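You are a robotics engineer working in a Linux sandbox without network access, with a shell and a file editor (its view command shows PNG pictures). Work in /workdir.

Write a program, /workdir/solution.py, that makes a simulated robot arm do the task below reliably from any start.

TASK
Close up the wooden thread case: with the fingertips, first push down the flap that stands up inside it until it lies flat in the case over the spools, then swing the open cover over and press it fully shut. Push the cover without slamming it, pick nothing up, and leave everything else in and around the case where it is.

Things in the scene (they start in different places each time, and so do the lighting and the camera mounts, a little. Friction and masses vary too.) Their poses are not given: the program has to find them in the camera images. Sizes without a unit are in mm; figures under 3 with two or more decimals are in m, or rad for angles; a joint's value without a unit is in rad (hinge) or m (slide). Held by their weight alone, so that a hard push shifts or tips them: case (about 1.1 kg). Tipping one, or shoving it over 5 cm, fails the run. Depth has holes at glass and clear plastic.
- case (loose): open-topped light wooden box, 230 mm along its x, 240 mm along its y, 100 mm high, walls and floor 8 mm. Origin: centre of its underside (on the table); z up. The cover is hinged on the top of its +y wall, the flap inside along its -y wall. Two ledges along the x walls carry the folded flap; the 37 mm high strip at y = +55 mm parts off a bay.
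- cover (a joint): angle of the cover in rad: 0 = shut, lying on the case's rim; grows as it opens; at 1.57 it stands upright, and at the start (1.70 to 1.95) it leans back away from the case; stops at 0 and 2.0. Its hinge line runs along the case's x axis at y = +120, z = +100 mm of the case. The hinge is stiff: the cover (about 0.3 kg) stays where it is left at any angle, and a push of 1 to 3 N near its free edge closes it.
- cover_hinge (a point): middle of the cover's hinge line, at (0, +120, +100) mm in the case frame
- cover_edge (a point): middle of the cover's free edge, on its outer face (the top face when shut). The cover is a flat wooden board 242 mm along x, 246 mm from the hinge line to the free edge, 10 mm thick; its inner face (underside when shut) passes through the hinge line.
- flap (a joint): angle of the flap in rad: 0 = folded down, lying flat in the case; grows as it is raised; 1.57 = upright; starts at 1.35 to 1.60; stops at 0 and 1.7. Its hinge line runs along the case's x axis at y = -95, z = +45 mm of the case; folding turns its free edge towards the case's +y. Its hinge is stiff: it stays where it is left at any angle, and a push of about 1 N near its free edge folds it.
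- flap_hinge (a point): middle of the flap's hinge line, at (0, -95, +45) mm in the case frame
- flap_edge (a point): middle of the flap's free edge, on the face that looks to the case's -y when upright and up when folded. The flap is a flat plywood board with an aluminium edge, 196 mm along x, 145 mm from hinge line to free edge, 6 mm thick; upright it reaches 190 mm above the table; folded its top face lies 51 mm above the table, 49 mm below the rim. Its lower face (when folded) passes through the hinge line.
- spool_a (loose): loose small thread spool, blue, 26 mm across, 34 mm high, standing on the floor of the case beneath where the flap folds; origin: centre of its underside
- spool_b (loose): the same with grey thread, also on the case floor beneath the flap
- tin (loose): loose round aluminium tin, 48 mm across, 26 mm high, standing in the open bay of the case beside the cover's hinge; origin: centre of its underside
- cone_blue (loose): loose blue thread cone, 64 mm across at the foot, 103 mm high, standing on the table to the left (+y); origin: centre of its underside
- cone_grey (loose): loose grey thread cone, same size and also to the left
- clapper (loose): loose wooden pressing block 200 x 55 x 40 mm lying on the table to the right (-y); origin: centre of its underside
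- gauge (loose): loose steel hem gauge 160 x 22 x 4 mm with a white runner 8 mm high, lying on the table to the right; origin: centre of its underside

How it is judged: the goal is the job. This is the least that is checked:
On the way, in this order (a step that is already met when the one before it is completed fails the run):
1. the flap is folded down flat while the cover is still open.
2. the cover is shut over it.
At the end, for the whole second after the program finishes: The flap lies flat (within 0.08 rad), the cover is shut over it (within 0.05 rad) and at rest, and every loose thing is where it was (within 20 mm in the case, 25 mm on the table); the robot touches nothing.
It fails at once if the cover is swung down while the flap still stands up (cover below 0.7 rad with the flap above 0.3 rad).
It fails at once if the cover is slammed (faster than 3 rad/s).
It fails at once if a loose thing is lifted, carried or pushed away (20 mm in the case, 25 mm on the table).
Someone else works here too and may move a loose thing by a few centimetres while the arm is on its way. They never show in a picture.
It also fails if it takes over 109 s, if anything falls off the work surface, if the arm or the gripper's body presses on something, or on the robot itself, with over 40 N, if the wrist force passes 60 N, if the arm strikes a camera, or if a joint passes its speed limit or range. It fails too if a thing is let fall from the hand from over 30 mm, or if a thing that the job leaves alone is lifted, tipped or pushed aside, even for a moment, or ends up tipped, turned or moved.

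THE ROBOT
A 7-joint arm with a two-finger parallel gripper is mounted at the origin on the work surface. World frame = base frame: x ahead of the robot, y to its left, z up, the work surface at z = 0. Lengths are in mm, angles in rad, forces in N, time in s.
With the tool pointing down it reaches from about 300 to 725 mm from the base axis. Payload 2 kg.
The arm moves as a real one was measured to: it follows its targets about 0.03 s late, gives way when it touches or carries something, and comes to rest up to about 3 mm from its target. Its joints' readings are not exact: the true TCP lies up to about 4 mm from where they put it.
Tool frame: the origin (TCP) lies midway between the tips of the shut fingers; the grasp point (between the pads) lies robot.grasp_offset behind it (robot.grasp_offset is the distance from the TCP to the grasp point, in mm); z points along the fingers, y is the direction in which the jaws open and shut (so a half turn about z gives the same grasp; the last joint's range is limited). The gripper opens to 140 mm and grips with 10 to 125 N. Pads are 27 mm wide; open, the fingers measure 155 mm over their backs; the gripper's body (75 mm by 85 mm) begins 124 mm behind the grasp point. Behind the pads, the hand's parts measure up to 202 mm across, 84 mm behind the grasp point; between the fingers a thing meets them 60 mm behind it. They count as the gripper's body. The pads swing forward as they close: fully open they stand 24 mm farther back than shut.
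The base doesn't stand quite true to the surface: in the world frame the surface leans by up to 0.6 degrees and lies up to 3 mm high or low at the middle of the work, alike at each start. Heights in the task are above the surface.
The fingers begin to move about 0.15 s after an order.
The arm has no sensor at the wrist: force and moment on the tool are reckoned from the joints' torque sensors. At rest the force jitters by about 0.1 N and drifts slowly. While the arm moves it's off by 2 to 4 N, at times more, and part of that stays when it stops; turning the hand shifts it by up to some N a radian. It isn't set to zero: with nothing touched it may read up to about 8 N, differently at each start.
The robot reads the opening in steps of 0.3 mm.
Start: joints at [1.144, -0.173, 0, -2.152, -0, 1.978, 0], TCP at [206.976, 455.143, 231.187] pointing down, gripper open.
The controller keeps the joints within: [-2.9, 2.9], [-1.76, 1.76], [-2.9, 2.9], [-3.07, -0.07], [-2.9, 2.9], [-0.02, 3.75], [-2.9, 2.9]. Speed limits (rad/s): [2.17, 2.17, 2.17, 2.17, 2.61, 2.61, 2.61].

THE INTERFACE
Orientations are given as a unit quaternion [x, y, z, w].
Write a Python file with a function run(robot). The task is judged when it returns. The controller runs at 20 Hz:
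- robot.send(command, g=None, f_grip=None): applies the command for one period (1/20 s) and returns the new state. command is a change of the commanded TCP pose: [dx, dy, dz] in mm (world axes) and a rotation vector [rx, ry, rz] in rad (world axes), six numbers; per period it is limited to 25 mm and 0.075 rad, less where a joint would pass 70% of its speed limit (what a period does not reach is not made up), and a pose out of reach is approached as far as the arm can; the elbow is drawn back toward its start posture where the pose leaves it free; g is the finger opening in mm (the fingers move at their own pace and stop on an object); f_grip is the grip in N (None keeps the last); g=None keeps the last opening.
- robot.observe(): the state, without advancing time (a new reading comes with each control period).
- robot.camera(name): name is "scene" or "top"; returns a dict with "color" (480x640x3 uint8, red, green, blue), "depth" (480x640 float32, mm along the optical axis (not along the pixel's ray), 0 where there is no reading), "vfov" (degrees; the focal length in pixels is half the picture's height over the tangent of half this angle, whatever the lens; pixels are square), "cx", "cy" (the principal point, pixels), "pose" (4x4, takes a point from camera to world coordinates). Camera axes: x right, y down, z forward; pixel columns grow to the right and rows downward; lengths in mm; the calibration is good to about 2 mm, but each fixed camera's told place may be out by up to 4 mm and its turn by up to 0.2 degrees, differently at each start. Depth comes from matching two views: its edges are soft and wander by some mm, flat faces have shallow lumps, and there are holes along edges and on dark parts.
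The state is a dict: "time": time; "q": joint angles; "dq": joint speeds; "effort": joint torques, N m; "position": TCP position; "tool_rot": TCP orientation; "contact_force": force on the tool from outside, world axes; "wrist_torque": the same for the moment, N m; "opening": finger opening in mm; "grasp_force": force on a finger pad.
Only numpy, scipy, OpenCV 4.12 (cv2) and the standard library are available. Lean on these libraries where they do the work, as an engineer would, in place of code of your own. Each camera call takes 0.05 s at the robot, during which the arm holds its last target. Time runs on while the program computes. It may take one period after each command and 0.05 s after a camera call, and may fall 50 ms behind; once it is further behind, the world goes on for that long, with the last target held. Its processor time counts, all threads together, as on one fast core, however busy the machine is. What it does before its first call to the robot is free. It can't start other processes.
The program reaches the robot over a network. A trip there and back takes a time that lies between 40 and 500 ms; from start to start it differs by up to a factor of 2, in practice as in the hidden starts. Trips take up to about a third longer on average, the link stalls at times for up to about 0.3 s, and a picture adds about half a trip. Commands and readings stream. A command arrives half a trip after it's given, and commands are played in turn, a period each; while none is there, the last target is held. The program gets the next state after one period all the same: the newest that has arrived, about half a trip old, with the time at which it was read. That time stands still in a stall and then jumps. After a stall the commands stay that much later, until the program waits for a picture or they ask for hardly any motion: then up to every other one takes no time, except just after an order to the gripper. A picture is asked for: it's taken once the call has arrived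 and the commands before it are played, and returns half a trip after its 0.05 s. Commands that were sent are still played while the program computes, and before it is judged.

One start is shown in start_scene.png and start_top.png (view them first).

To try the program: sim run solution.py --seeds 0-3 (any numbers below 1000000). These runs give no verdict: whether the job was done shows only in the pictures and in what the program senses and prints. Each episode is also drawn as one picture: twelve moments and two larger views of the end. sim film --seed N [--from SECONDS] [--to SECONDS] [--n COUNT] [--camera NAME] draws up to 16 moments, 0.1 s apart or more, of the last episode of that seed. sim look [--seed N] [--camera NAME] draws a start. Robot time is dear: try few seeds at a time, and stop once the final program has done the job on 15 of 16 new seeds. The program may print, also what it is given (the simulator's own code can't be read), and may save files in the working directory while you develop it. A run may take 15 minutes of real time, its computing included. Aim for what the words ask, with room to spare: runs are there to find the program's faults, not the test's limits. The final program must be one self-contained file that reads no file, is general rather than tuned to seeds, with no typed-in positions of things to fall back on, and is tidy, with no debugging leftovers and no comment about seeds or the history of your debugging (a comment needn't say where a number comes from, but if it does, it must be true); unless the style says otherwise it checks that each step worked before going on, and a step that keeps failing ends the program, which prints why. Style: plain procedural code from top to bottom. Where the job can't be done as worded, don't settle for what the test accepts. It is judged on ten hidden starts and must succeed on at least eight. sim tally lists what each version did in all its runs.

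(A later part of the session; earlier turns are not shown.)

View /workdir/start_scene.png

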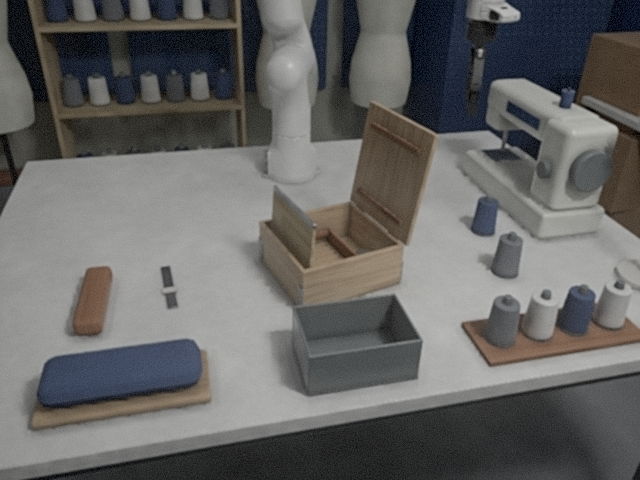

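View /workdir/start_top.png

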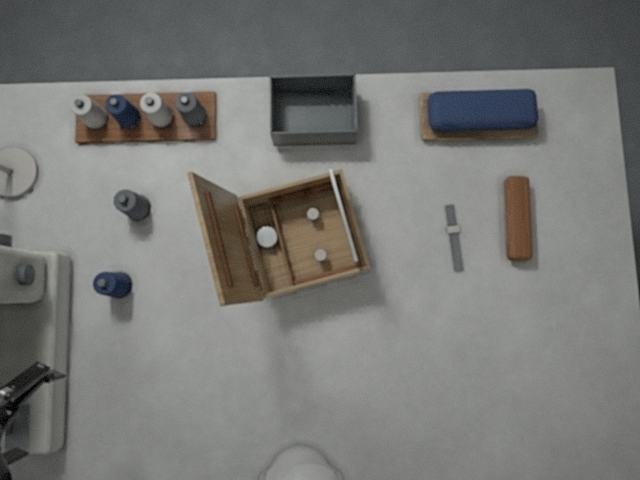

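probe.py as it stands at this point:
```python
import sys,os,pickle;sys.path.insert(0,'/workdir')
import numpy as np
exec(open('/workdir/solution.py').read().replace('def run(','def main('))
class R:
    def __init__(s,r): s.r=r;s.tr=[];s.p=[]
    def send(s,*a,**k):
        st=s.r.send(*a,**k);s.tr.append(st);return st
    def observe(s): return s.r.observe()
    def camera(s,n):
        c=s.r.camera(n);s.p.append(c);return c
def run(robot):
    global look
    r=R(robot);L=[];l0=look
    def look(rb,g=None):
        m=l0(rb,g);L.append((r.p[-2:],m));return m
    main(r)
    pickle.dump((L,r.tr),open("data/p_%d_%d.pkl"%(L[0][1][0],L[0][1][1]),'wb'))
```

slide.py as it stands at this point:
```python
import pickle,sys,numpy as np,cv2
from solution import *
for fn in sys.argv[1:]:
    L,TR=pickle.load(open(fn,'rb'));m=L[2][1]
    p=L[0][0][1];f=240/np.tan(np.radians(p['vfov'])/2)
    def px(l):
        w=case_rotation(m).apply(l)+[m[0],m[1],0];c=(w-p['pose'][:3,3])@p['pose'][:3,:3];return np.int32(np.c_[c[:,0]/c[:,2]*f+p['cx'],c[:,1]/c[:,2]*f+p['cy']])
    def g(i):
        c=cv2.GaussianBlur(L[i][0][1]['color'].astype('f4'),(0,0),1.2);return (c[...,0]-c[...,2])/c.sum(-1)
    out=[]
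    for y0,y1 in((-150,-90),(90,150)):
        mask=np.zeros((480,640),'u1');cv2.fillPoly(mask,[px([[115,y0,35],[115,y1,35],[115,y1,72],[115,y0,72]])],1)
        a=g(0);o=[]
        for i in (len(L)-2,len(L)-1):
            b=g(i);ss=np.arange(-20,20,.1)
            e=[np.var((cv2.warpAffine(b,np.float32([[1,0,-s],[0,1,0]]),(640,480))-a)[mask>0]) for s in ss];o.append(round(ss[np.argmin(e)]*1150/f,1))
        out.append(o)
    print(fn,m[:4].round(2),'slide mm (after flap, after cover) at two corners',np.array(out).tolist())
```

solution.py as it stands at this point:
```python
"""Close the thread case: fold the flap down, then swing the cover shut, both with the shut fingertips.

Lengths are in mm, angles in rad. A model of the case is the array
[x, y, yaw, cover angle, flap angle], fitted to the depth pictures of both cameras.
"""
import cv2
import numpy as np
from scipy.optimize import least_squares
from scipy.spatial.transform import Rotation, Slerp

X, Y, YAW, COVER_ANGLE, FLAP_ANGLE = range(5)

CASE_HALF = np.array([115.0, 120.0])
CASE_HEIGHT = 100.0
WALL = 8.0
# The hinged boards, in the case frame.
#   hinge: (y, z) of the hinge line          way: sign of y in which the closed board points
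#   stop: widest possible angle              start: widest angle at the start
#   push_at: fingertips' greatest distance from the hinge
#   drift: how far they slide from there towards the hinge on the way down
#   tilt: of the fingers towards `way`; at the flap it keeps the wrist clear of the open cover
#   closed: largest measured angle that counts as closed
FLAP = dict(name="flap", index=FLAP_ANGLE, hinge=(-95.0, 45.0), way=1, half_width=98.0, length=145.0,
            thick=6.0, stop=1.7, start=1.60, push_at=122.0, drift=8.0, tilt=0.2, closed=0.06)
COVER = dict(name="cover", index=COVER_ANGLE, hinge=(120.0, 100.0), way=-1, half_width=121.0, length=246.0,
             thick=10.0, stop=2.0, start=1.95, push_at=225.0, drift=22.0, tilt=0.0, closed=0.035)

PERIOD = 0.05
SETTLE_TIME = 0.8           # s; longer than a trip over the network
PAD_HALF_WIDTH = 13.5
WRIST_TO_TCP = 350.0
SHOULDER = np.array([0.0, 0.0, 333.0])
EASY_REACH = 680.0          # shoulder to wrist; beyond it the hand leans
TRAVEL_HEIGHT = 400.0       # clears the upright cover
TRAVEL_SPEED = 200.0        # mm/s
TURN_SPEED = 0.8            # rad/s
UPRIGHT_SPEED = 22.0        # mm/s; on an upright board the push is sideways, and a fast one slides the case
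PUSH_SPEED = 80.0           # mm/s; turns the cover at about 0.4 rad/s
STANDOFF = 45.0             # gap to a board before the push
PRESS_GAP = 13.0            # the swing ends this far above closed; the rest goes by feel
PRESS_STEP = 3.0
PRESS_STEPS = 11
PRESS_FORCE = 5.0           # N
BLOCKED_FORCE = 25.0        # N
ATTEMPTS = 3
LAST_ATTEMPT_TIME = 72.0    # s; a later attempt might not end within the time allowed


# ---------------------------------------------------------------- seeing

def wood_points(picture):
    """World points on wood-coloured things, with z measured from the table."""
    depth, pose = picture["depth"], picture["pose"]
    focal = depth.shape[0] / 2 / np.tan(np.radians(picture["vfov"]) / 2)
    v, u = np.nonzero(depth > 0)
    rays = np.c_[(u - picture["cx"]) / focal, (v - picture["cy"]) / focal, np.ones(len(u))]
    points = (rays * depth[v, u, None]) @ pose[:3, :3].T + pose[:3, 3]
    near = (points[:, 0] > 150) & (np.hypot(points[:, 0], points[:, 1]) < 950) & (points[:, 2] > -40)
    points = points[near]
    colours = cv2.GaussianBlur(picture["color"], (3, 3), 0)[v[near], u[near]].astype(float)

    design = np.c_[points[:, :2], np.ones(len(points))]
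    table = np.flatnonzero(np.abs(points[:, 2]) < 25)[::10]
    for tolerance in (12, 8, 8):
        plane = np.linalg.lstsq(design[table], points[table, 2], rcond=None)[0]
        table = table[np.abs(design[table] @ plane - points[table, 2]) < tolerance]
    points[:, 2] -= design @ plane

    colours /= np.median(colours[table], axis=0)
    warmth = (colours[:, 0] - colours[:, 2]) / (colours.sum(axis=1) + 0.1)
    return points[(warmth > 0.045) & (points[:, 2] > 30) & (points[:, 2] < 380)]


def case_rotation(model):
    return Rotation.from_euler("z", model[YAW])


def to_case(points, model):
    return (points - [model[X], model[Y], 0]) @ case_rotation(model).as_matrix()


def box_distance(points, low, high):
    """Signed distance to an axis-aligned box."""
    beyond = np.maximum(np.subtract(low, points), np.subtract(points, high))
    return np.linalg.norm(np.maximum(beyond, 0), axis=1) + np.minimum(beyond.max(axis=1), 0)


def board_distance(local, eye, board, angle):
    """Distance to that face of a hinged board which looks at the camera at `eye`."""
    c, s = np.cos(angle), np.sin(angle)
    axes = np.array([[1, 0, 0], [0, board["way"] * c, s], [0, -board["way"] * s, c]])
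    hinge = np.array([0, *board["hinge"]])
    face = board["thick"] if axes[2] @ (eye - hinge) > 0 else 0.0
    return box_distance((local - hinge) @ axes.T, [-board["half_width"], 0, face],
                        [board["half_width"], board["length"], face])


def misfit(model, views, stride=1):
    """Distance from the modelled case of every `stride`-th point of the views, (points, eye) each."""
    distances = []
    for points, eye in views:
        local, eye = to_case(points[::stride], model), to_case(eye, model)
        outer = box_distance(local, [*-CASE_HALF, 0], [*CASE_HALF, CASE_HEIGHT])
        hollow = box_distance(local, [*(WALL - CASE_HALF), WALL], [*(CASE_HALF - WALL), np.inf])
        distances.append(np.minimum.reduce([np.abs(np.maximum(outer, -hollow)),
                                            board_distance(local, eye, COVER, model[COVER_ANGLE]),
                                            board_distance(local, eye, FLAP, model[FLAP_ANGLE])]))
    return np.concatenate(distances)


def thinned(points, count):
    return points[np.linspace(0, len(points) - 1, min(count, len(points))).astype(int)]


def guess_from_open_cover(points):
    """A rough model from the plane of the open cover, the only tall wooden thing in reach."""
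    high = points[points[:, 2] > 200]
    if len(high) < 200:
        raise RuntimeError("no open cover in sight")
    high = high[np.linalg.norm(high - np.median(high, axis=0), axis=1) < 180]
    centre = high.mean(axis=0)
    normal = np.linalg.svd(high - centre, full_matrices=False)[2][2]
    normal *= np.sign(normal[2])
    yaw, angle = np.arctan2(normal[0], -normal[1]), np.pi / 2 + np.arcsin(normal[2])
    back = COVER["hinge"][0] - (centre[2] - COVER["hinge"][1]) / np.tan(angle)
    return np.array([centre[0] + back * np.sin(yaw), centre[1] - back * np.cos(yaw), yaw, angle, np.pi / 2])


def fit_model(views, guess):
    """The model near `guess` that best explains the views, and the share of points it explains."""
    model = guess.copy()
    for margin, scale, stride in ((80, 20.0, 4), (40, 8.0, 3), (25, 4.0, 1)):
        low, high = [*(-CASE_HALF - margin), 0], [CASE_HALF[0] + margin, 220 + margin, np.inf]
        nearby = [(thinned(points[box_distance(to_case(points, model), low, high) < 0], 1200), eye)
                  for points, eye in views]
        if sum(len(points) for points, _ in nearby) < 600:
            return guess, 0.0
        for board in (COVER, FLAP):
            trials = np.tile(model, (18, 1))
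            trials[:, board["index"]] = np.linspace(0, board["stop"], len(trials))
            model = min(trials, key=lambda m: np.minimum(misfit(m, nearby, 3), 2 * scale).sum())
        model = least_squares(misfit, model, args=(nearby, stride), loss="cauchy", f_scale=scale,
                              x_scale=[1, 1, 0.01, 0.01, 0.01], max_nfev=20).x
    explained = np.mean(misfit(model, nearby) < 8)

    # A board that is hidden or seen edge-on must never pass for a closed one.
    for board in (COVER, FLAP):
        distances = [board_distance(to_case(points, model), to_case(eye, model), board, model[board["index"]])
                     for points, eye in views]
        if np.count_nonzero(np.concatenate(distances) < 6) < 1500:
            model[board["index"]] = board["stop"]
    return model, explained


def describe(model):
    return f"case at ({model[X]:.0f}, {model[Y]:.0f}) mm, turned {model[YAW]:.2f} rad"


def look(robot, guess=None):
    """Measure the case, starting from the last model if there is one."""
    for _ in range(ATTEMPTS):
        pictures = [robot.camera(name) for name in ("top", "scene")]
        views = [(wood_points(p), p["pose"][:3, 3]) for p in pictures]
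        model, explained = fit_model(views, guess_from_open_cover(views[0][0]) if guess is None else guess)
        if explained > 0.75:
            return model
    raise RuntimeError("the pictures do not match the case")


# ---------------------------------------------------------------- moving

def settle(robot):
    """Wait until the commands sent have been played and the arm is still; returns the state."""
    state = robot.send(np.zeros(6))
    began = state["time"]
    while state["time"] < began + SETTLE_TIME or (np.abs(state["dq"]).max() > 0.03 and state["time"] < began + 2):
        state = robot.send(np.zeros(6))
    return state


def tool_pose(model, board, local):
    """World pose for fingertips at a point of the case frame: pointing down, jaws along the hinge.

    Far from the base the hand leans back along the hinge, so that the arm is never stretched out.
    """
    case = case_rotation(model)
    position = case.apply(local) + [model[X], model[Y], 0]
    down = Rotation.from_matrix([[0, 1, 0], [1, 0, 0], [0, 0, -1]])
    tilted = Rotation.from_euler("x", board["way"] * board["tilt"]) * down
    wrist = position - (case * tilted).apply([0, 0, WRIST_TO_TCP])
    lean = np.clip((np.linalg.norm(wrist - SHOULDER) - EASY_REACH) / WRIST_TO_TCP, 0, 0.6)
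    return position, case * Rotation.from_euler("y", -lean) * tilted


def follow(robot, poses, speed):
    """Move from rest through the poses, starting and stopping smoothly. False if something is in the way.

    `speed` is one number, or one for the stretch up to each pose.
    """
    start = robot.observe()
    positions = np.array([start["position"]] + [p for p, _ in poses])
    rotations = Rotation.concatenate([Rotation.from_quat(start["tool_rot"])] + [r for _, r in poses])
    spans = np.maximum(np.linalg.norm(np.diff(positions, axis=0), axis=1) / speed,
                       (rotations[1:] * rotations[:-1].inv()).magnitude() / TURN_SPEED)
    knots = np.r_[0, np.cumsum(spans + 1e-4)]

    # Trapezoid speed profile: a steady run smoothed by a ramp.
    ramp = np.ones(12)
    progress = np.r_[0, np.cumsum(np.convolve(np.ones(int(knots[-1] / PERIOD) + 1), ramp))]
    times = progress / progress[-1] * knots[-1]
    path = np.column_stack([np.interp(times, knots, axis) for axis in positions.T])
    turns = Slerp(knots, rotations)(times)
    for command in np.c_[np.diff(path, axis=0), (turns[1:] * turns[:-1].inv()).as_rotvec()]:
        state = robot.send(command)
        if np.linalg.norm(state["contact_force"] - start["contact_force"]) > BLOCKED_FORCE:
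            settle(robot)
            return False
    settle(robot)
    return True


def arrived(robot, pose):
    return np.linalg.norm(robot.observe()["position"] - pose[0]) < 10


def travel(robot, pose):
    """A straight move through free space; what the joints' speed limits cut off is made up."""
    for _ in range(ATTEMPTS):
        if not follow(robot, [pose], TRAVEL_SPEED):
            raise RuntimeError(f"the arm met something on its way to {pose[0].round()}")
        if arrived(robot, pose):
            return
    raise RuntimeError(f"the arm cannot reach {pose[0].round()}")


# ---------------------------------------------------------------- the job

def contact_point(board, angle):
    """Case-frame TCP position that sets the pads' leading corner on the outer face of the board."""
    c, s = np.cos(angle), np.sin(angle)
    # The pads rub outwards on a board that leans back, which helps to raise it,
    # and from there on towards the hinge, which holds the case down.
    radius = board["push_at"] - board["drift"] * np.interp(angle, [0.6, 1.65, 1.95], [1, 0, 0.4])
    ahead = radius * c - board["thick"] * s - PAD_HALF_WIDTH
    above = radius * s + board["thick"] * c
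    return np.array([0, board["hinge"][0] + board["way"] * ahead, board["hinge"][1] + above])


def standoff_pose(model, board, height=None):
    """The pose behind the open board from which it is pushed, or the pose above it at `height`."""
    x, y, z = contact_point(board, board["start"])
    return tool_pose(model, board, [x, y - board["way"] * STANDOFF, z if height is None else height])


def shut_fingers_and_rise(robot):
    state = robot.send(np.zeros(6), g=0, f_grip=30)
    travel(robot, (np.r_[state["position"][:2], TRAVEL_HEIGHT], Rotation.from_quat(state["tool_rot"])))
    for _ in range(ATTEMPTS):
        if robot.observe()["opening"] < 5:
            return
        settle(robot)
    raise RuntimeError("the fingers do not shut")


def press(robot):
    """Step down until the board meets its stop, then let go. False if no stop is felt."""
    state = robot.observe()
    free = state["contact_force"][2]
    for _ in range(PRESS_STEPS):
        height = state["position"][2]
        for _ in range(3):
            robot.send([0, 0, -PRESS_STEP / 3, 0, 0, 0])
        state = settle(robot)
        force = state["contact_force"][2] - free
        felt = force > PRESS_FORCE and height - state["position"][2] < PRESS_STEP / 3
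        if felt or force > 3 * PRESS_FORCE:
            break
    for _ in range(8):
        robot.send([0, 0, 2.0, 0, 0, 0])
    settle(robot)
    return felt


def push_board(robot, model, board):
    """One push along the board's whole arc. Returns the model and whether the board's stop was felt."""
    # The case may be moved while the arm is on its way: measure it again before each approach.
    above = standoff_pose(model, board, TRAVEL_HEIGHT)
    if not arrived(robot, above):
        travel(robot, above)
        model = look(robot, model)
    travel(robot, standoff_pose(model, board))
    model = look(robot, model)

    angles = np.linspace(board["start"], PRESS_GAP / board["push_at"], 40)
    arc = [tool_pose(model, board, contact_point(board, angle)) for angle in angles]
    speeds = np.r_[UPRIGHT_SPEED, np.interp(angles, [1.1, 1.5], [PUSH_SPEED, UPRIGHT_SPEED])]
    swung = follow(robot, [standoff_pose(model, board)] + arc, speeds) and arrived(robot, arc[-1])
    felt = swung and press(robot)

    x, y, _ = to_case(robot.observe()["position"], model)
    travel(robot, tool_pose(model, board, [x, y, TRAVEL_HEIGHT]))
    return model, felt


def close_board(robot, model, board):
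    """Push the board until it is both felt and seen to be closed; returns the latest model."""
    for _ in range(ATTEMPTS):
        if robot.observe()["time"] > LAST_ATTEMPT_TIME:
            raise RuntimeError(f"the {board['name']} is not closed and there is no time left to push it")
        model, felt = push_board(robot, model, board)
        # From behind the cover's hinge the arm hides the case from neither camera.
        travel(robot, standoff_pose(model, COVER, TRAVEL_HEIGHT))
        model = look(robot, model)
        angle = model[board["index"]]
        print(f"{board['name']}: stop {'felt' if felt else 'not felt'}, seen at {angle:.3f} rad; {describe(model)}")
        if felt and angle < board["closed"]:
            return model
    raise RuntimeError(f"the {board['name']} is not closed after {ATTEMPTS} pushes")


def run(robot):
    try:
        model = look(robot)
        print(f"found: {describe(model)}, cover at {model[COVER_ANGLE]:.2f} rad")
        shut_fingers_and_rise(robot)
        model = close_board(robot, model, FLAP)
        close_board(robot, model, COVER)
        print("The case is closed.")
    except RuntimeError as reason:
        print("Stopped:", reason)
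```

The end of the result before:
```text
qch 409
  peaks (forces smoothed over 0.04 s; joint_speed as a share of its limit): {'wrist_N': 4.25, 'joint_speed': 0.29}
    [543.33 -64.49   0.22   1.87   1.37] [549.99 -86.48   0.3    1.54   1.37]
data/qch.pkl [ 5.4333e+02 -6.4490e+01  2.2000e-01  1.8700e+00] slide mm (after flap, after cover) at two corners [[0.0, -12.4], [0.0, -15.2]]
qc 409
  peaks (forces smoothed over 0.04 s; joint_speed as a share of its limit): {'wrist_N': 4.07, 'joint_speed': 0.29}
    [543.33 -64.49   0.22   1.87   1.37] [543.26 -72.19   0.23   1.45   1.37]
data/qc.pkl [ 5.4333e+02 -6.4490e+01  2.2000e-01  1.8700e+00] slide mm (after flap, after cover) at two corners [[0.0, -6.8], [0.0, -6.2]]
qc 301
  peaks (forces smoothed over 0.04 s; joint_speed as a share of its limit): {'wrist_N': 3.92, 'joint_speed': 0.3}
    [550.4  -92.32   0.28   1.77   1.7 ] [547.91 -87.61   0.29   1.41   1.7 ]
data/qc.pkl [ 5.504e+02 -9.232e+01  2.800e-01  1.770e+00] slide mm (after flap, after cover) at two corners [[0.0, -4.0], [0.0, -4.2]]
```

```bash
cd /workdir; python3 - <<'E'
s=open('solution.py').read()
s=s.replace('''UPRIGHT_SPEED = 22.0        # mm/s; on an upright board the push is sideways, and a fast one slides the case
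''','''UPRIGHT_SPEED = 25.0        # mm/s; while a board stands up and the push is sideways
''')
s=s.replace('''STANDOFF = 45.0 ''','''NUDGE = 13.0                # mm at a time, while the cover is raised past upright
NUDGE_PAUSE = 7             # periods
NUDGE_STAGES = (1.7, 1.4)   # cover angles at which the case is checked for sliding
MAX_SLIDE = 35.0
STANDOFF = 45.0 ''')
s=s.replace("def follow(robot, poses, speed):","def follow(robot, poses, speed, pause=0):")
s=s.replace('''    """Move from rest through the poses, starting and stopping smoothly. False if something is in the way.

    `speed` is one number, or one for the stretch up to each pose.
''','''    """Move from rest through the poses and come to rest. False if something is in the way.

    `speed` is one number, or one for the stretch up to each pose. The move starts and stops
    smoothly, unless a `pause` is given: then the arm waits that many periods after each step.
''')
s=s.replace('''    # Trapezoid speed profile: a steady run smoothed by a ramp.
    ramp = np.ones(12)
    progress = np.r_[0, np.cumsum(np.convolve(np.ones(int(knots[-1] / PERIOD) + 1), ramp))]
''','''    steps = np.ones(int(knots[-1] / PERIOD) + 1)
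    pace = np.kron(steps, [1] + [0] * pause) if pause else np.convolve(steps, np.ones(12))
    progress = np.r_[0, np.cumsum(pace)]
''')
a=s.index('def push_board');b=s.index('def close_board')
s=s[:a]+'''def arc_poses(model, board, angles):
    return [tool_pose(model, board, contact_point(board, angle)) for angle in angles]


def rise(robot, model, board):
    x, y, _ = to_case(robot.observe()["position"], model)
    travel(robot, tool_pose(model, board, [x, y, TRAVEL_HEIGHT]))


def nudge_cover_past_upright(robot, model):
    """Raise the cover in short nudges. False if something is in the way.

    On a slippery table a steady push slides the case instead of turning the stiff hinge;
    during a short nudge the case's inertia holds it.
    """
    for first, last in zip((COVER["start"],) + NUDGE_STAGES, NUDGE_STAGES):
        if not follow(robot, arc_poses(model, COVER, np.linspace(first, last, 8)), NUDGE / PERIOD, NUDGE_PAUSE):
            return False
        slide = np.linalg.norm((look(robot, model) - model)[[X, Y]])
        if slide > MAX_SLIDE:
            rise(robot, model, COVER)
            raise RuntimeError(f"the case slid {slide:.0f} mm while the cover was pushed")
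    return True


def swing_down(robot, model, board, first):
    """Push the board along its arc from the angle `first` to almost closed. False if it doesn't get there."""
    angles = np.linspace(first, PRESS_GAP / board["push_at"], 40)
    arc = arc_poses(model, board, angles)
    speeds = np.interp(angles, [1.1, 1.5], [PUSH_SPEED, UPRIGHT_SPEED])
    return follow(robot, arc, speeds) and arrived(robot, arc[-1])


def push_board(robot, model, board):
    """One push along the board's whole arc. Returns the model and whether the board's stop was felt."""
    # The case may be moved while the arm is on its way: measure it again before each approach.
    above = standoff_pose(model, board, TRAVEL_HEIGHT)
    if not arrived(robot, above):
        travel(robot, above)
        model = look(robot, model)
    travel(robot, standoff_pose(model, board))
    model = look(robot, model)
    if not arrived(robot, standoff_pose(model, board)):
        travel(robot, standoff_pose(model, board))

    if board is COVER:
        swung = nudge_cover_past_upright(robot, model) and swing_down(robot, model, COVER, NUDGE_STAGES[-1])
    else:
        swung = swing_down(robot, model, board, board["start"])
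    felt = swung and press(robot)
    rise(robot, model, board)
    return model, felt


'''+s[b:]
s=s.replace("LAST_ATTEMPT_TIME = 72.0","LAST_ATTEMPT_TIME = 69.0")
open('solution.py','w').write(s)
E
cat >> probe.py <<'E'
f0=fit_model
def fit_model(v,g):
    m,e=f0(v,g);print('  fit',np.round(m,2).tolist(),round(e,2));return m,e
E
rm data/p_*; for s in 409 408 405; do sim run probe.py --seeds $s | grep -v -e drawn -e printed & done; wait; python3 slide.py data/p_*.pkl
```

```text
seed 409: ran (72.64 s, 1.48 s of it while the program computed)
  peaks (forces smoothed over 0.04 s; joint_speed as a share of its limit): {'wrist_N': 7.97, 'joint_speed': 0.4}
      fit [543.33, -64.49, 0.22, 1.87, 1.37] 0.93
    found: case at (543, -64) mm, turned 0.22 rad, cover at 1.87 rad
      fit [543.94, -64.63, 0.22, 1.87, 1.36] 0.93
      fit [543.12, -64.63, 0.22, 1.87, 1.36] 0.92
      fit [544.04, -65.47, 0.22, 1.88, -0.01] 0.96
    flap: stop felt, seen at -0.013 rad; case at (544, -65) mm, turned 0.22 rad
      fit [543.73, -64.31, 0.22, 1.87, -0.01] 0.95
      fit [544.86, -70.59, 0.22, 1.71, -0.0] 0.95
      fit [545.26, -73.5, 0.24, 1.43, -0.01] 0.95
      fit [547.28, -76.73, 0.21, -0.0, 0.46] 0.99
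    cover: stop felt, seen at -0.003 rad; case at (547, -77) mm, turned 0.21 rad
    The case is closed.
1 run
seed 405: ran (72.49 s, 1.45 s of it while the program computed)
  peaks (forces smoothed over 0.04 s; joint_speed as a share of its limit): {'wrist_N': 7.76, 'joint_speed': 0.46}
      fit [583.59, -91.47, 0.23, 1.82, 1.5] 0.91
    found: case at (584, -91) mm, turned 0.23 rad, cover at 1.82 rad
      fit [582.64, -91.13, 0.23, 1.82, 1.51] 0.91
      fit [583.23, -90.91, 0.23, 1.82, 1.52] 0.91
      fit [583.85, -90.42, 0.23, 1.82, -0.01] 0.95
    flap: stop felt, seen at -0.013 rad; case at (584, -90) mm, turned 0.23 rad
      fit [584.25, -90.55, 0.23, 1.82, -0.01] 0.95
      fit [584.04, -90.73, 0.23, 1.67, -0.01] 0.95
      fit [583.76, -90.81, 0.23, 1.38, -0.01] 0.94
      fit [584.4, -91.85, 0.25, -0.01, 0.5] 0.99
    cover: stop felt, seen at -0.007 rad; case at (584, -92) mm, turned 0.25 rad
    The case is closed.
1 run
seed 408: ran (73.82 s, 1.63 s of it while the program computed)
  peaks (forces smoothed over 0.04 s; joint_speed as a share of its limit): {'wrist_N': 7.56, 'joint_speed': 0.3}
      fit [563.18, -88.09, -0.27, 1.93, 1.7] 0.84
    found: case at (563, -88) mm, turned -0.27 rad, cover at 1.93 rad
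      fit [564.74, -88.33, -0.26, 1.93, 1.7] 0.87
      fit [563.34, -87.54, -0.27, 1.93, 1.7] 0.86
      fit [563.18, -84.83, -0.27, 1.92, -0.02] 0.9
    flap: stop felt, seen at -0.018 rad; case at (563, -85) mm, turned -0.27 rad
      fit [562.18, -85.82, -0.28, 1.92, -0.01] 0.9
      fit [561.7, -94.2, -0.3, 1.71, -0.01] 0.89
      fit [562.67, -92.18, -0.34, 2.0, -0.01] 0.93
      fit [567.35, -98.94, -0.34, -0.01, 1.7] 0.98
    cover: stop felt, seen at -0.006 rad; case at (567, -99) mm, turned -0.34 rad
    The case is closed.
1 run
data/p_543_-64.pkl [ 5.4312e+02 -6.4630e+01  2.2000e-01  1.8700e+00] slide mm (after flap, after cover) at two corners [[-7.0, -7.0], [-6.6, -6.6]]
data/p_563_-88.pkl [ 5.6334e+02 -8.7540e+01 -2.7000e-01  1.9300e+00] slide mm (after flap, after cover) at two corners [[-12.4, -12.6], [-13.2, -13.2]]
data/p_583_-91.pkl [ 5.8323e+02 -9.0910e+01  2.3000e-01  1.8200e+00] slide mm (after flap, after cover) at two corners [[-0.4, -0.6], [-1.2, -1.2]]
```

```bash
cd /workdir; python3 - <<'E'
s=open('solution.py').read()
s=s.replace('''NUDGE_STAGES = (1.7, 1.4)   # cover angles at which the case is checked for sliding
''','''NUDGE_STAGES = (2.03, 1.7, 1.4)     # angles along the arc; after each stage the case is checked for sliding
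''')
s=s.replace('''zip((COVER["start"],) + NUDGE_STAGES, NUDGE_STAGES)''','zip(NUDGE_STAGES, NUDGE_STAGES[1:])')
s=s.replace("[0.6, 1.65, 1.95], [1, 0, 0.4]","[0.6, 1.65, 2.05], [1, 0, 0.55]")
open('solution.py','w').write(s)
E
for v in "8 5" "5 4"; do set -- $v; cat > n$1.py <<E
import pickle
exec(open('/workdir/solution.py').read().replace('def run(','def main('))
NUDGE,NUDGE_PAUSE=$1,$2
def run(robot):
    m=look(robot);shut_fingers_and_rise(robot);travel(robot,standoff_pose(m,COVER,400))
    travel(robot,standoff_pose(m,COVER));p0=[robot.camera(n) for n in('top','scene')]
    nudge_cover_past_upright(robot,m)
    p1=[robot.camera(n) for n in('top','scene')]
    pickle.dump(([(p0,m)]*3+[(p1,m)],[]),open('data/n$1_%d.pkl'%m[0],'wb'))
E
done
sim run n8.py --seeds 408-409 | grep -e "ran " -e peaks -e Err;  sim run n5.py --seeds 408-409 | grep -e "ran " -e peaks -e Err; python3 slide.py data/n*.pkl
```

```text
seed 408: ran (25.65 s, 0.72 s of it while the program computed)
  peaks (forces smoothed over 0.04 s; joint_speed as a share of its limit): {'wrist_N': 3.89, 'joint_speed': 0.24}
seed 409: ran (24.42 s, 0.48 s of it while the program computed)
  peaks (forces smoothed over 0.04 s; joint_speed as a share of its limit): {'wrist_N': 3.36, 'joint_speed': 0.29}
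seed 408: ran (27.58 s, 0.64 s of it while the program computed)
  peaks (forces smoothed over 0.04 s; joint_speed as a share of its limit): {'wrist_N': 3.7, 'joint_speed': 0.24}
seed 409: ran (26.55 s, 0.5 s of it while the program computed)
  peaks (forces smoothed over 0.04 s; joint_speed as a share of its limit): {'wrist_N': 3.4, 'joint_speed': 0.29}
data/n5_543.pkl [ 5.4333e+02 -6.4490e+01  2.2000e-01  1.8700e+00] slide mm (after flap, after cover) at two corners [[0.0, -1.6], [0.0, -1.8]]
data/n5_563.pkl [ 5.6318e+02 -8.8090e+01 -2.7000e-01  1.9300e+00] slide mm (after flap, after cover) at two corners [[0.0, 0.0], [0.0, -0.4]]
data/n8_543.pkl [ 5.4333e+02 -6.4490e+01  2.2000e-01  1.8700e+00] slide mm (after flap, after cover) at two corners [[0.0, -3.6], [0.0, -4.0]]
data/n8_563.pkl [ 5.6318e+02 -8.8090e+01 -2.7000e-01  1.9300e+00] slide mm (after flap, after cover) at two corners [[0.0, -3.0], [0.0, -2.8]]
```

```bash
cd /workdir; python3 - <<'E'
s=open('solution.py').read()
s=s.replace("NUDGE = 13.0 ","NUDGE = 8.0  ").replace("NUDGE_PAUSE = 7","NUDGE_PAUSE = 5")
a=s.index("LAST_ATTEMPT_TIME = ");b=s.index("\n",a)
s=s[:a]+'''TIME_LIMIT = 109.0          # s
PUSH_TIME = 41.0            # s needed for a whole push and its check
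FINISH_TIME = 28.0          # s needed to finish a half-closed board and check it'''+s[b:]
a=s.index('def close_board');b=s.index('def run(')
s=s[:a]+'''def finish_board(robot, model, board):
    """Come down on a half-closed board from above and close it. Returns whether its stop was felt."""
    first = max(model[board["index"]], 0) + 0.2
    x, y, z = contact_point(board, first)
    travel(robot, tool_pose(model, board, [x, y, TRAVEL_HEIGHT]))
    travel(robot, tool_pose(model, board, [x, y, z]))
    felt = swing_down(robot, model, board, first) and press(robot)
    rise(robot, model, board)
    return felt


def close_board(robot, model, board):
    """Push the board until it is both felt and seen to be closed; returns the latest model."""
    for _ in range(ATTEMPTS):
        half_closed = model[board["index"]] < 0.9
        if robot.observe()["time"] + (FINISH_TIME if half_closed else PUSH_TIME) > TIME_LIMIT:
            raise RuntimeError(f"the {board['name']} is not closed and there is no time left to push it")
        if half_closed:
            felt = finish_board(robot, model, board)
        else:
            model, felt = push_board(robot, model, board)
        # From behind the cover's hinge the arm hides the case from neither camera.
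        travel(robot, standoff_pose(model, COVER, TRAVEL_HEIGHT))
        model = look(robot, model)
        angle = model[board["index"]]
        print(f"{board['name']}: stop {'felt' if felt else 'not felt'}, seen at {angle:.3f} rad; {describe(model)}")
        if felt and angle < board["closed"]:
            return model
    raise RuntimeError(f"the {board['name']} is not closed after {ATTEMPTS} pushes")


'''+s[b:]
open('solution.py','w').write(s)
E
for k in 1 2; do cat > retry$k.py <<E
exec(open('/workdir/solution.py').read())
p0=press;n=[0]
def press(robot):
    n[0]+=1
    if n[0]==$k:
        for _ in range(40): robot.send(np.zeros(6))
        for _ in range(80): robot.send(np.zeros(6))
        return False
    return p0(robot)
E
sim run retry$k.py --seeds 50$k | grep -v -e drawn -e printed & done; wait
```

```text
seed 502: ran (96.86 s, 1.68 s of it while the program computed)
  peaks (forces smoothed over 0.04 s; joint_speed as a share of its limit): {'wrist_N': 9.93, 'joint_speed': 0.32}
    found: case at (535, -62) mm, turned -0.02 rad, cover at 1.74 rad
    flap: stop felt, seen at -0.003 rad; case at (533, -61) mm, turned -0.03 rad
    cover: stop not felt, seen at 0.070 rad; case at (530, -59) mm, turned -0.02 rad
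    cover: stop felt, seen at -0.001 rad; case at (531, -62) mm, turned -0.02 rad
    The case is closed.
1 run
seed 501: ran (96.82 s, 1.63 s of it while the program computed)
  peaks (forces smoothed over 0.04 s; joint_speed as a share of its limit): {'wrist_N': 8.09, 'joint_speed': 0.3}
    found: case at (585, -18) mm, turned 0.04 rad, cover at 1.74 rad
    flap: stop not felt, seen at 0.145 rad; case at (584, -19) mm, turned 0.03 rad
    flap: stop felt, seen at -0.012 rad; case at (585, -19) mm, turned 0.03 rad
    cover: stop felt, seen at -0.004 rad; case at (587, -22) mm, turned 0.06 rad
    The case is closed.
1 run
```

```bash
cd /workdir; sim run solution.py --seeds 600-615 | grep -v -e printed | tee final.log | grep -v drawn; sed -n '1,55p;175,400p' solution.py
```

```text
seed 600: ran (72.41 s, 1.27 s of it while the program computed)
  peaks (forces smoothed over 0.04 s; joint_speed as a share of its limit): {'wrist_N': 7.53, 'joint_speed': 0.49}
    found: case at (534, -120) mm, turned 0.22 rad, cover at 1.74 rad
    flap: stop felt, seen at -0.014 rad; case at (534, -121) mm, turned 0.22 rad
    cover: stop felt, seen at -0.009 rad; case at (537, -123) mm, turned 0.23 rad
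    The case is closed.
seed 601: ran (72.84 s, 1.5 s of it while the program computed)
  peaks (forces smoothed over 0.04 s; joint_speed as a share of its limit): {'wrist_N': 7.55, 'joint_speed': 0.49}
    found: case at (576, -120) mm, turned 0.18 rad, cover at 1.81 rad
    flap: stop felt, seen at -0.013 rad; case at (576, -121) mm, turned 0.19 rad
    cover: stop felt, seen at -0.002 rad; case at (581, -142) mm, turned 0.19 rad
    The case is closed.
seed 602: ran (73.53 s, 1.38 s of it while the program computed)
  peaks (forces smoothed over 0.04 s; joint_speed as a share of its limit): {'wrist_N': 11.66, 'joint_speed': 0.28}
    found: case at (539, 20) mm, turned 0.02 rad, cover at 1.84 rad
    flap: stop felt, seen at -0.008 rad; case at (539, 20) mm, turned 0.03 rad
    cover: stop felt, seen at -0.006 rad; case at (541, 16) mm, turned 0.02 rad
    The case is closed.
seed 603: ran (73.79 s, 1.35 s of it while the program computed)
  peaks (forces smoothed over 0.04 s; joint_speed as a share of its limit): {'wrist_N': 10.81, 'joint_speed': 0.31}
    found: case at (538, -58) mm, turned -0.06 rad, cover at 1.91 rad
    flap: stop felt, seen at -0.010 rad; case at (532, -58) mm, turned -0.07 rad
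    cover: stop felt, seen at -0.005 rad; case at (533, -61) mm, turned -0.07 rad
    The case is closed.
seed 604: ran (74.81 s, 1.44 s of it while the program computed)
  peaks (forces smoothed over 0.04 s; joint_speed as a share of its limit): {'wrist_N': 9.59, 'joint_speed': 0.34}
    found: case at (539, -120) mm, turned -0.14 rad, cover at 1.87 rad
    flap: stop felt, seen at -0.019 rad; case at (540, -121) mm, turned -0.15 rad
    cover: stop felt, seen at -0.003 rad; case at (536, -142) mm, turned -0.18 rad
    The case is closed.
seed 605: ran (72.13 s, 1.24 s of it while the program computed)
  peaks (forces smoothed over 0.04 s; joint_speed as a share of its limit): {'wrist_N': 11.6, 'joint_speed': 0.31}
    found: case at (533, 10) mm, turned 0.02 rad, cover at 1.92 rad
    flap: stop felt, seen at -0.015 rad; case at (532, 9) mm, turned 0.02 rad
    cover: stop felt, seen at -0.009 rad; case at (536, -17) mm, turned -0.00 rad
    The case is closed.
seed 606: ran (73.46 s, 1.6 s of it while the program computed)
  peaks (forces smoothed over 0.04 s; joint_speed as a share of its limit): {'wrist_N': 8.4, 'joint_speed': 0.32}
    found: case at (575, -4) mm, turned -0.04 rad, cover at 1.71 rad
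    flap: stop felt, seen at -0.017 rad; case at (576, -4) mm, turned -0.03 rad
    cover: stop felt, seen at -0.006 rad; case at (580, -6) mm, turned -0.04 rad
    The case is closed.
seed 607: ran (74.37 s, 1.43 s of it while the program computed)
  peaks (forces smoothed over 0.04 s; joint_speed as a share of its limit): {'wrist_N': 8.57, 'joint_speed': 0.31}
    found: case at (566, -16) mm, turned -0.29 rad, cover at 1.71 rad
    flap: stop felt, seen at -0.004 rad; case at (566, -16) mm, turned -0.29 rad
    cover: stop felt, seen at -0.002 rad; case at (566, -21) mm, turned -0.30 rad
    The case is closed.
seed 608: ran (73.98 s, 1.32 s of it while the program computed)
  peaks (forces smoothed over 0.04 s; joint_speed as a share of its limit): {'wrist_N': 8.6, 'joint_speed': 0.27}
    found: case at (558, 6) mm, turned -0.05 rad, cover at 1.79 rad
    flap: stop felt, seen at -0.008 rad; case at (557, 6) mm, turned -0.05 rad
    cover: stop felt, seen at -0.005 rad; case at (558, 1) mm, turned -0.07 rad
    The case is closed.
seed 609: ran (73.58 s, 1.26 s of it while the program computed)
  peaks (forces smoothed over 0.04 s; joint_speed as a share of its limit): {'wrist_N': 9.57, 'joint_speed': 0.35}
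    found: case at (573, -98) mm, turned -0.02 rad, cover at 1.87 rad
    flap: stop felt, seen at -0.000 rad; case at (573, -98) mm, turned -0.02 rad
    cover: stop felt, seen at -0.003 rad; case at (574, -101) mm, turned -0.02 rad
    The case is closed.
seed 610: ran (75.58 s, 1.62 s of it while the program computed)
  peaks (forces smoothed over 0.04 s; joint_speed as a share of its limit): {'wrist_N': 8.04, 'joint_speed': 0.29}
    found: case at (549, -55) mm, turned -0.27 rad, cover at 1.83 rad
    flap: stop felt, seen at -0.007 rad; case at (545, -52) mm, turned -0.28 rad
    cover: stop felt, seen at -0.006 rad; case at (547, -53) mm, turned -0.29 rad
    The case is closed.
seed 611: ran (71.63 s, 1.48 s of it while the program computed)
  peaks (forces smoothed over 0.04 s; joint_speed as a share of its limit): {'wrist_N': 8.74, 'joint_speed': 0.26}
    found: case at (572, 4) mm, turned -0.27 rad, cover at 1.82 rad
    flap: stop felt, seen at -0.019 rad; case at (571, 6) mm, turned -0.26 rad
    cover: stop felt, seen at -0.003 rad; case at (573, 1) mm, turned -0.28 rad
    The case is closed.
seed 612: ran (72.12 s, 1.51 s of it while the program computed)
  peaks (forces smoothed over 0.04 s; joint_speed as a share of its limit): {'wrist_N': 8.1, 'joint_speed': 0.3}
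    found: case at (533, -74) mm, turned -0.16 rad, cover at 1.78 rad
    flap: stop felt, seen at -0.010 rad; case at (527, -72) mm, turned -0.17 rad
    cover: stop felt, seen at -0.001 rad; case at (526, -75) mm, turned -0.17 rad
    The case is closed.
seed 613: ran (73.69 s, 1.44 s of it while the program computed)
  peaks (forces smoothed over 0.04 s; joint_speed as a share of its limit): {'wrist_N': 8.47, 'joint_speed': 0.32}
    found: case at (580, 7) mm, turned -0.01 rad, cover at 1.93 rad
    flap: stop felt, seen at -0.009 rad; case at (580, 7) mm, turned -0.02 rad
    cover: stop felt, seen at -0.005 rad; case at (582, 3) mm, turned -0.02 rad
    The case is closed.
seed 614: ran (76.5 s, 1.48 s of it while the program computed)
  peaks (forces smoothed over 0.04 s; joint_speed as a share of its limit): {'wrist_N': 10.66, 'joint_speed': 0.46}
    found: case at (527, -107) mm, turned 0.23 rad, cover at 1.89 rad
    flap: stop felt, seen at 0.001 rad; case at (523, -108) mm, turned 0.23 rad
    cover: stop felt, seen at -0.001 rad; case at (531, -117) mm, turned 0.23 rad
    The case is closed.
seed 615: ran (71.59 s, 1.27 s of it while the program computed)
  peaks (forces smoothed over 0.04 s; joint_speed as a share of its limit): {'wrist_N': 7.57, 'joint_speed': 0.31}
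    found: case at (591, -71) mm, turned -0.12 rad, cover at 1.74 rad
    flap: stop felt, seen at -0.011 rad; case at (591, -72) mm, turned -0.11 rad
    cover: stop felt, seen at -0.007 rad; case at (597, -74) mm, turned -0.11 rad
    The case is closed.
16 run
"""Close the thread case: fold the flap down, then swing the cover shut, both with the shut fingertips.

Lengths are in mm, angles in rad. A model of the case is the array
[x, y, yaw, cover angle, flap angle], fitted to the depth pictures of both cameras.
"""
import cv2
import numpy as np
from scipy.optimize import least_squares
from scipy.spatial.transform import Rotation, Slerp

X, Y, YAW, COVER_ANGLE, FLAP_ANGLE = range(5)

CASE_HALF = np.array([115.0, 120.0])
CASE_HEIGHT = 100.0
WALL = 8.0
# The hinged boards, in the case frame.
#   hinge: (y, z) of the hinge line          way: sign of y in which the closed board points
#   stop: widest possible angle              start: widest angle at the start
#   push_at: fingertips' greatest distance from the hinge
#   drift: how far they slide from there towards the hinge on the way down
#   tilt: of the fingers towards `way`; at the flap it keeps the wrist clear of the open cover
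#   closed: largest measured angle that counts as closed
FLAP = dict(name="flap", index=FLAP_ANGLE, hinge=(-95.0, 45.0), way=1, half_width=98.0, length=145.0,
            thick=6.0, stop=1.7, start=1.60, push_at=122.0, drift=8.0, tilt=0.2, closed=0.06)
COVER = dict(name="cover", index=COVER_ANGLE, hinge=(120.0, 100.0), way=-1, half_width=121.0, length=246.0,
             thick=10.0, stop=2.0, start=1.95, push_at=225.0, drift=22.0, tilt=0.0, closed=0.035)

PERIOD = 0.05
SETTLE_TIME = 0.8           # s; longer than a trip over the network
PAD_HALF_WIDTH = 13.5
WRIST_TO_TCP = 350.0
SHOULDER = np.array([0.0, 0.0, 333.0])
EASY_REACH = 680.0          # shoulder to wrist; beyond it the hand leans
TRAVEL_HEIGHT = 400.0       # clears the upright cover
TRAVEL_SPEED = 200.0        # mm/s
TURN_SPEED = 0.8            # rad/s
UPRIGHT_SPEED = 25.0        # mm/s; while a board stands up and the push is sideways
PUSH_SPEED = 80.0           # mm/s; turns the cover at about 0.4 rad/s
NUDGE = 8.0                 # mm at a time, while the cover is raised past upright
NUDGE_PAUSE = 5             # periods
NUDGE_STAGES = (2.03, 1.7, 1.4)     # angles along the arc; after each stage the case is checked for sliding
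MAX_SLIDE = 35.0
STANDOFF = 45.0             # gap to a board before the push
PRESS_GAP = 13.0            # the swing ends this far above closed; the rest goes by feel
PRESS_STEP = 3.0
PRESS_STEPS = 11
PRESS_FORCE = 5.0           # N
BLOCKED_FORCE = 25.0        # N
ATTEMPTS = 3
TIME_LIMIT = 109.0          # s
PUSH_TIME = 41.0            # s needed for a whole push and its check
FINISH_TIME = 28.0          # s needed to finish a half-closed board and check it


# ---------------------------------------------------------------- seeing

# ---------------------------------------------------------------- moving

def settle(robot):
    """Wait until the commands sent have been played and the arm is still; returns the state."""
    state = robot.send(np.zeros(6))
    began = state["time"]
    while state["time"] < began + SETTLE_TIME or (np.abs(state["dq"]).max() > 0.03 and state["time"] < began + 2):
        state = robot.send(np.zeros(6))
    return state


def tool_pose(model, board, local):
    """World pose for fingertips at a point of the case frame: pointing down, jaws along the hinge.

    Far from the base the hand leans back along the hinge, so that the arm is never stretched out.
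    """
    case = case_rotation(model)
    position = case.apply(local) + [model[X], model[Y], 0]
    down = Rotation.from_matrix([[0, 1, 0], [1, 0, 0], [0, 0, -1]])
    tilted = Rotation.from_euler("x", board["way"] * board["tilt"]) * down
    wrist = position - (case * tilted).apply([0, 0, WRIST_TO_TCP])
    lean = np.clip((np.linalg.norm(wrist - SHOULDER) - EASY_REACH) / WRIST_TO_TCP, 0, 0.6)
    return position, case * Rotation.from_euler("y", -lean) * tilted


def follow(robot, poses, speed, pause=0):
    """Move from rest through the poses and come to rest. False if something is in the way.

    `speed` is one number, or one for the stretch up to each pose. The move starts and stops
    smoothly, unless a `pause` is given: then the arm waits that many periods after each step.
    """
    start = robot.observe()
    positions = np.array([start["position"]] + [p for p, _ in poses])
    rotations = Rotation.concatenate([Rotation.from_quat(start["tool_rot"])] + [r for _, r in poses])
    spans = np.maximum(np.linalg.norm(np.diff(positions, axis=0), axis=1) / speed,
                       (rotations[1:] * rotations[:-1].inv()).magnitude() / TURN_SPEED)
    knots = np.r_[0, np.cumsum(spans + 1e-4)]

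    steps = np.ones(int(knots[-1] / PERIOD) + 1)
    pace = np.kron(steps, [1] + [0] * pause) if pause else np.convolve(steps, np.ones(12))
    progress = np.r_[0, np.cumsum(pace)]
    times = progress / progress[-1] * knots[-1]
    path = np.column_stack([np.interp(times, knots, axis) for axis in positions.T])
    turns = Slerp(knots, rotations)(times)
    for command in np.c_[np.diff(path, axis=0), (turns[1:] * turns[:-1].inv()).as_rotvec()]:
        state = robot.send(command)
        if np.linalg.norm(state["contact_force"] - start["contact_force"]) > BLOCKED_FORCE:
            settle(robot)
            return False
    settle(robot)
    return True


def arrived(robot, pose):
    return np.linalg.norm(robot.observe()["position"] - pose[0]) < 10


def travel(robot, pose):
    """A straight move through free space; what the joints' speed limits cut off is made up."""
    for _ in range(ATTEMPTS):
        if not follow(robot, [pose], TRAVEL_SPEED):
            raise RuntimeError(f"the arm met something on its way to {pose[0].round()}")
        if arrived(robot, pose):
            return
    raise RuntimeError(f"the arm cannot reach {pose[0].round()}")


# ---------------------------------------------------------------- the job

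def contact_point(board, angle):
    """Case-frame TCP position that sets the pads' leading corner on the outer face of the board."""
    c, s = np.cos(angle), np.sin(angle)
    # The pads rub outwards on a board that leans back, which helps to raise it,
    # and from there on towards the hinge, which holds the case down.
    radius = board["push_at"] - board["drift"] * np.interp(angle, [0.6, 1.65, 2.05], [1, 0, 0.55])
    ahead = radius * c - board["thick"] * s - PAD_HALF_WIDTH
    above = radius * s + board["thick"] * c
    return np.array([0, board["hinge"][0] + board["way"] * ahead, board["hinge"][1] + above])


def standoff_pose(model, board, height=None):
    """The pose behind the open board from which it is pushed, or the pose above it at `height`."""
    x, y, z = contact_point(board, board["start"])
    return tool_pose(model, board, [x, y - board["way"] * STANDOFF, z if height is None else height])


def shut_fingers_and_rise(robot):
    state = robot.send(np.zeros(6), g=0, f_grip=30)
    travel(robot, (np.r_[state["position"][:2], TRAVEL_HEIGHT], Rotation.from_quat(state["tool_rot"])))
    for _ in range(ATTEMPTS):
        if robot.observe()["opening"] < 5:
            return
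        settle(robot)
    raise RuntimeError("the fingers do not shut")


def press(robot):
    """Step down until the board meets its stop, then let go. False if no stop is felt."""
    state = robot.observe()
    free = state["contact_force"][2]
    for _ in range(PRESS_STEPS):
        height = state["position"][2]
        for _ in range(3):
            robot.send([0, 0, -PRESS_STEP / 3, 0, 0, 0])
        state = settle(robot)
        force = state["contact_force"][2] - free
        felt = force > PRESS_FORCE and height - state["position"][2] < PRESS_STEP / 3
        if felt or force > 3 * PRESS_FORCE:
            break
    for _ in range(8):
        robot.send([0, 0, 2.0, 0, 0, 0])
    settle(robot)
    return felt


def arc_poses(model, board, angles):
    return [tool_pose(model, board, contact_point(board, angle)) for angle in angles]


def rise(robot, model, board):
    x, y, _ = to_case(robot.observe()["position"], model)
    travel(robot, tool_pose(model, board, [x, y, TRAVEL_HEIGHT]))


def nudge_cover_past_upright(robot, model):
    """Raise the cover in short nudges. False if something is in the way.

    On a slippery table a steady push slides the case instead of turning the stiff hinge;
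    during a short nudge the case's inertia holds it.
    """
    for first, last in zip(NUDGE_STAGES, NUDGE_STAGES[1:]):
        if not follow(robot, arc_poses(model, COVER, np.linspace(first, last, 8)), NUDGE / PERIOD, NUDGE_PAUSE):
            return False
        slide = np.linalg.norm((look(robot, model) - model)[[X, Y]])
        if slide > MAX_SLIDE:
            rise(robot, model, COVER)
            raise RuntimeError(f"the case slid {slide:.0f} mm while the cover was pushed")
    return True


def swing_down(robot, model, board, first):
    """Push the board along its arc from the angle `first` to almost closed. False if it doesn't get there."""
    angles = np.linspace(first, PRESS_GAP / board["push_at"], 40)
    arc = arc_poses(model, board, angles)
    speeds = np.interp(angles, [1.1, 1.5], [PUSH_SPEED, UPRIGHT_SPEED])
    return follow(robot, arc, speeds) and arrived(robot, arc[-1])


def push_board(robot, model, board):
    """One push along the board's whole arc. Returns the model and whether the board's stop was felt."""
    # The case may be moved while the arm is on its way: measure it again before each approach.
    above = standoff_pose(model, board, TRAVEL_HEIGHT)
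    if not arrived(robot, above):
        travel(robot, above)
        model = look(robot, model)
    travel(robot, standoff_pose(model, board))
    model = look(robot, model)
    if not arrived(robot, standoff_pose(model, board)):
        travel(robot, standoff_pose(model, board))

    if board is COVER:
        swung = nudge_cover_past_upright(robot, model) and swing_down(robot, model, COVER, NUDGE_STAGES[-1])
    else:
        swung = swing_down(robot, model, board, board["start"])
    felt = swung and press(robot)
    rise(robot, model, board)
    return model, felt


def finish_board(robot, model, board):
    """Come down on a half-closed board from above and close it. Returns whether its stop was felt."""
    first = max(model[board["index"]], 0) + 0.2
    x, y, z = contact_point(board, first)
    travel(robot, tool_pose(model, board, [x, y, TRAVEL_HEIGHT]))
    travel(robot, tool_pose(model, board, [x, y, z]))
    felt = swing_down(robot, model, board, first) and press(robot)
    rise(robot, model, board)
    return felt


def close_board(robot, model, board):
    """Push the board until it is both felt and seen to be closed; returns the latest model."""
    for _ in range(ATTEMPTS):
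        half_closed = model[board["index"]] < 0.9
        if robot.observe()["time"] + (FINISH_TIME if half_closed else PUSH_TIME) > TIME_LIMIT:
            raise RuntimeError(f"the {board['name']} is not closed and there is no time left to push it")
        if half_closed:
            felt = finish_board(robot, model, board)
        else:
            model, felt = push_board(robot, model, board)
        # From behind the cover's hinge the arm hides the case from neither camera.
        travel(robot, standoff_pose(model, COVER, TRAVEL_HEIGHT))
        model = look(robot, model)
        angle = model[board["index"]]
        print(f"{board['name']}: stop {'felt' if felt else 'not felt'}, seen at {angle:.3f} rad; {describe(model)}")
        if felt and angle < board["closed"]:
            return model
    raise RuntimeError(f"the {board['name']} is not closed after {ATTEMPTS} pushes")


def run(robot):
    try:
        model = look(robot)
        print(f"found: {describe(model)}, cover at {model[COVER_ANGLE]:.2f} rad")
        shut_fingers_and_rise(robot)
        model = close_board(robot, model, FLAP)
        close_board(robot, model, COVER)
        print("The case is closed.")
    except RuntimeError as reason:
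        print("Stopped:", reason)
```

```bash
cd /workdir; mk(){ cat > $1.py <<E
import pickle
exec(open('/workdir/solution.py').read().replace('def run(','def main(').replace('[1] + [0] * pause','$3').replace('times = progress / progress[-1] * knots[-1]','times = np.clip(progress / progress[-1],0,1) * knots[-1]'))
NUDGE=$2;MAX_SLIDE=500
np.set_printoptions(suppress=True)
def run(robot):
    m=look(robot);shut_fingers_and_rise(robot);travel(robot,standoff_pose(m,COVER,400))
    travel(robot,standoff_pose(m,COVER));p0=[robot.camera(n) for n in('top','scene')]
    T=[];send=robot.send
    class R:
        observe=staticmethod(robot.observe);camera=staticmethod(robot.camera)
        def send(s,c):
            T.append(send(c));return T[-1]
    global look
    l0=look
    def lk(r,g):
        x=l0(r,g);print('  ',x.round(2));return x
    print('  ',m.round(2));look=lk
    print(nudge_cover_past_upright(R(),m))
    p1=[robot.camera(n) for n in('top','scene')]
    print([float(round(to_case(t['position'],m)[1],1)) for t in T[50:68]], max(np.linalg.norm(t['contact_force']-T[0]['contact_force']) for t in T))
    pickle.dump(([(p0,m)]*3+[(p1,m)],T),open('data/$1_%d.pkl'%m[0],'wb'))
E
sed -i 's/^def run(robot):/def run(robot):\n    global look/; /^    T=\[\];/,$ {/global look/d}' $1.py
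sim run $1.py --seeds $4 | grep -v -e drawn -e printed; python3 slide.py data/$1_*.pkl; }
mk st 1.1 "[1]" 605
mk t6 6 "[2.5,-1.5,0,0,0]" 605
```

```text
seed 605: ran (23.68 s, 0.56 s of it while the program computed)
  peaks (forces smoothed over 0.04 s; joint_speed as a share of its limit): {'wrist_N': 3.76, 'joint_speed': 0.25}
       [533.39   9.63   0.02   1.92   1.7 ]
       [532.07 -41.01   0.01   1.92   1.7 ]
       [ 532.6  -108.26    0.      1.91    1.7 ]
    True
    [225.4, 224.8, 224.0, 222.6, 221.4, 220.2, 219.4, 218.4, 217.8, 216.9, 216.0, 215.0, 214.1, 213.0, 212.0, 211.0, 210.4, 209.2] 7.941237418880703
1 run
data/st_533.pkl [5.3339e+02 9.6300e+00 2.0000e-02 1.9200e+00] slide mm (after flap, after cover) at two corners [[0.0, 39.9], [0.0, -40.1]]
seed 605: ran (23.08 s, 0.49 s of it while the program computed)
  peaks (forces smoothed over 0.04 s; joint_speed as a share of its limit): {'wrist_N': 4.6, 'joint_speed': 0.25}
       [533.39   9.63   0.02   1.92   1.7 ]
       [533.52  -6.78  -0.01   1.76   1.7 ]
       [535.5  -16.54  -0.03   1.52   1.7 ]
    True
    [218.3, 214.1, 213.3, 214.0, 215.0, 212.4, 209.3, 208.2, 208.7, 209.9, 207.2, 203.7, 202.9, 203.6, 204.6, 202.0, 199.3, 197.6] 9.130182322639152
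1 run
data/t6_533.pkl [5.3339e+02 9.6300e+00 2.0000e-02 1.9200e+00] slide mm (after flap, after cover) at two corners [[0.0, -27.0], [0.0, -22.6]]
```

```bash
cd /workdir; cat > gen.py <<'E'
import sys
name,k,tilt,nudge,pause,sw=sys.argv[1:7]
open(name+'.py','w').write(f'''
import pickle
exec(open('/workdir/solution.py').read().replace('def run(','def main('))
np.set_printoptions(suppress=True)
def pose(m,a,back=0,z=None):
    s={tilt}*np.clip(a-1.64,0,.33)
    ov=np.interp(a,[1.3,{sw},2.05],[30,19,19+{k}*246*(2.05-{sw})])
    c,sn=np.cos(a),np.sin(a)
    if a>1.57:
        p=np.array([120-246*c+10*sn,100+246*sn+10*c])+ov*np.array([-np.sin(s),-np.cos(s)])+13.5*np.array([np.cos(s),-np.sin(s)])
    else:
        r=246-ov;p=np.array([120-r*c+10*sn+13.5,100+r*sn+10*c])
    case=case_rotation(m);pos=case.apply([0,p[0]+back,p[1] if z is None else z])+[m[0],m[1],0]
    down=Rotation.from_matrix([[0,1,0],[1,0,0],[0,0,-1]]);t=case*Rotation.from_euler('x',-s)
    w=pos-(t*down).apply([0,0,350]);lean=np.clip((np.linalg.norm(w-SHOULDER)-680)/350,0,.6)
    return pos,t*Rotation.from_euler('y',-lean)*down
def run(robot):
    m=look(robot);shut_fingers_and_rise(robot);travel(robot,pose(m,2.0,25,400))
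    travel(robot,pose(m,2.0,25));p0=[robot.camera(n) for n in('top','scene')];print(m.round(2))
    follow(robot,[pose(m,2.0)],50)
    for a,b in ((2.0,1.78),(1.78,1.42)):
        follow(robot,[pose(m,x) for x in np.linspace(a,b,16)],{nudge}/PERIOD,{pause})
        print(look(robot,m).round(2))
    p1=[robot.camera(n) for n in('top','scene')]
    pickle.dump(([(p0,m)]*3+[(p1,m)],[]),open('data/{name}_%d.pkl'%m[0],'wb'))
''')
E
t(){ python3 gen.py $1 $2 $3 $4 $5 $6; echo "== $*"; sim run $1.py --seeds $7 | grep -v -e drawn -e printed -e " run$"; python3 slide.py data/$1_*.pkl; }
t ua 0.3 0 8 5 1.66 605 > ua.log & t ub 0.3 1 8 5 1.66 605 > ub.log; wait; cat ua.log ub.log
```

```text
== ua 0.3 0 8 5 1.66 605
seed 605: ran (23.56 s, 0.51 s of it while the program computed)
  peaks (forces smoothed over 0.04 s; joint_speed as a share of its limit): {'wrist_N': 3.79, 'joint_speed': 0.25}
    [533.39   9.63   0.02   1.92   1.7 ]
    [532.64  -2.26   0.01   1.83   1.7 ]
    [533.59 -17.07  -0.     1.54   1.7 ]
data/ua_533.pkl [5.3339e+02 9.6300e+00 2.0000e-02 1.9200e+00] slide mm (after flap, after cover) at two corners [[0.0, -23.8], [0.0, -21.2]]
== ub 0.3 1 8 5 1.66 605
seed 605: ran (21.87 s, 0.51 s of it while the program computed)
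  peaks (forces smoothed over 0.04 s; joint_speed as a share of its limit): {'wrist_N': 4.27, 'joint_speed': 0.25}
    [533.39   9.63   0.02   1.92   1.7 ]
    [533.74  -1.12   0.01   1.81   1.7 ]
    [533.46 -16.83  -0.01   1.54   1.7 ]
data/ub_533.pkl [5.3339e+02 9.6300e+00 2.0000e-02 1.9200e+00] slide mm (after flap, after cover) at two corners [[0.0, -24.8], [0.0, -21.6]]
```

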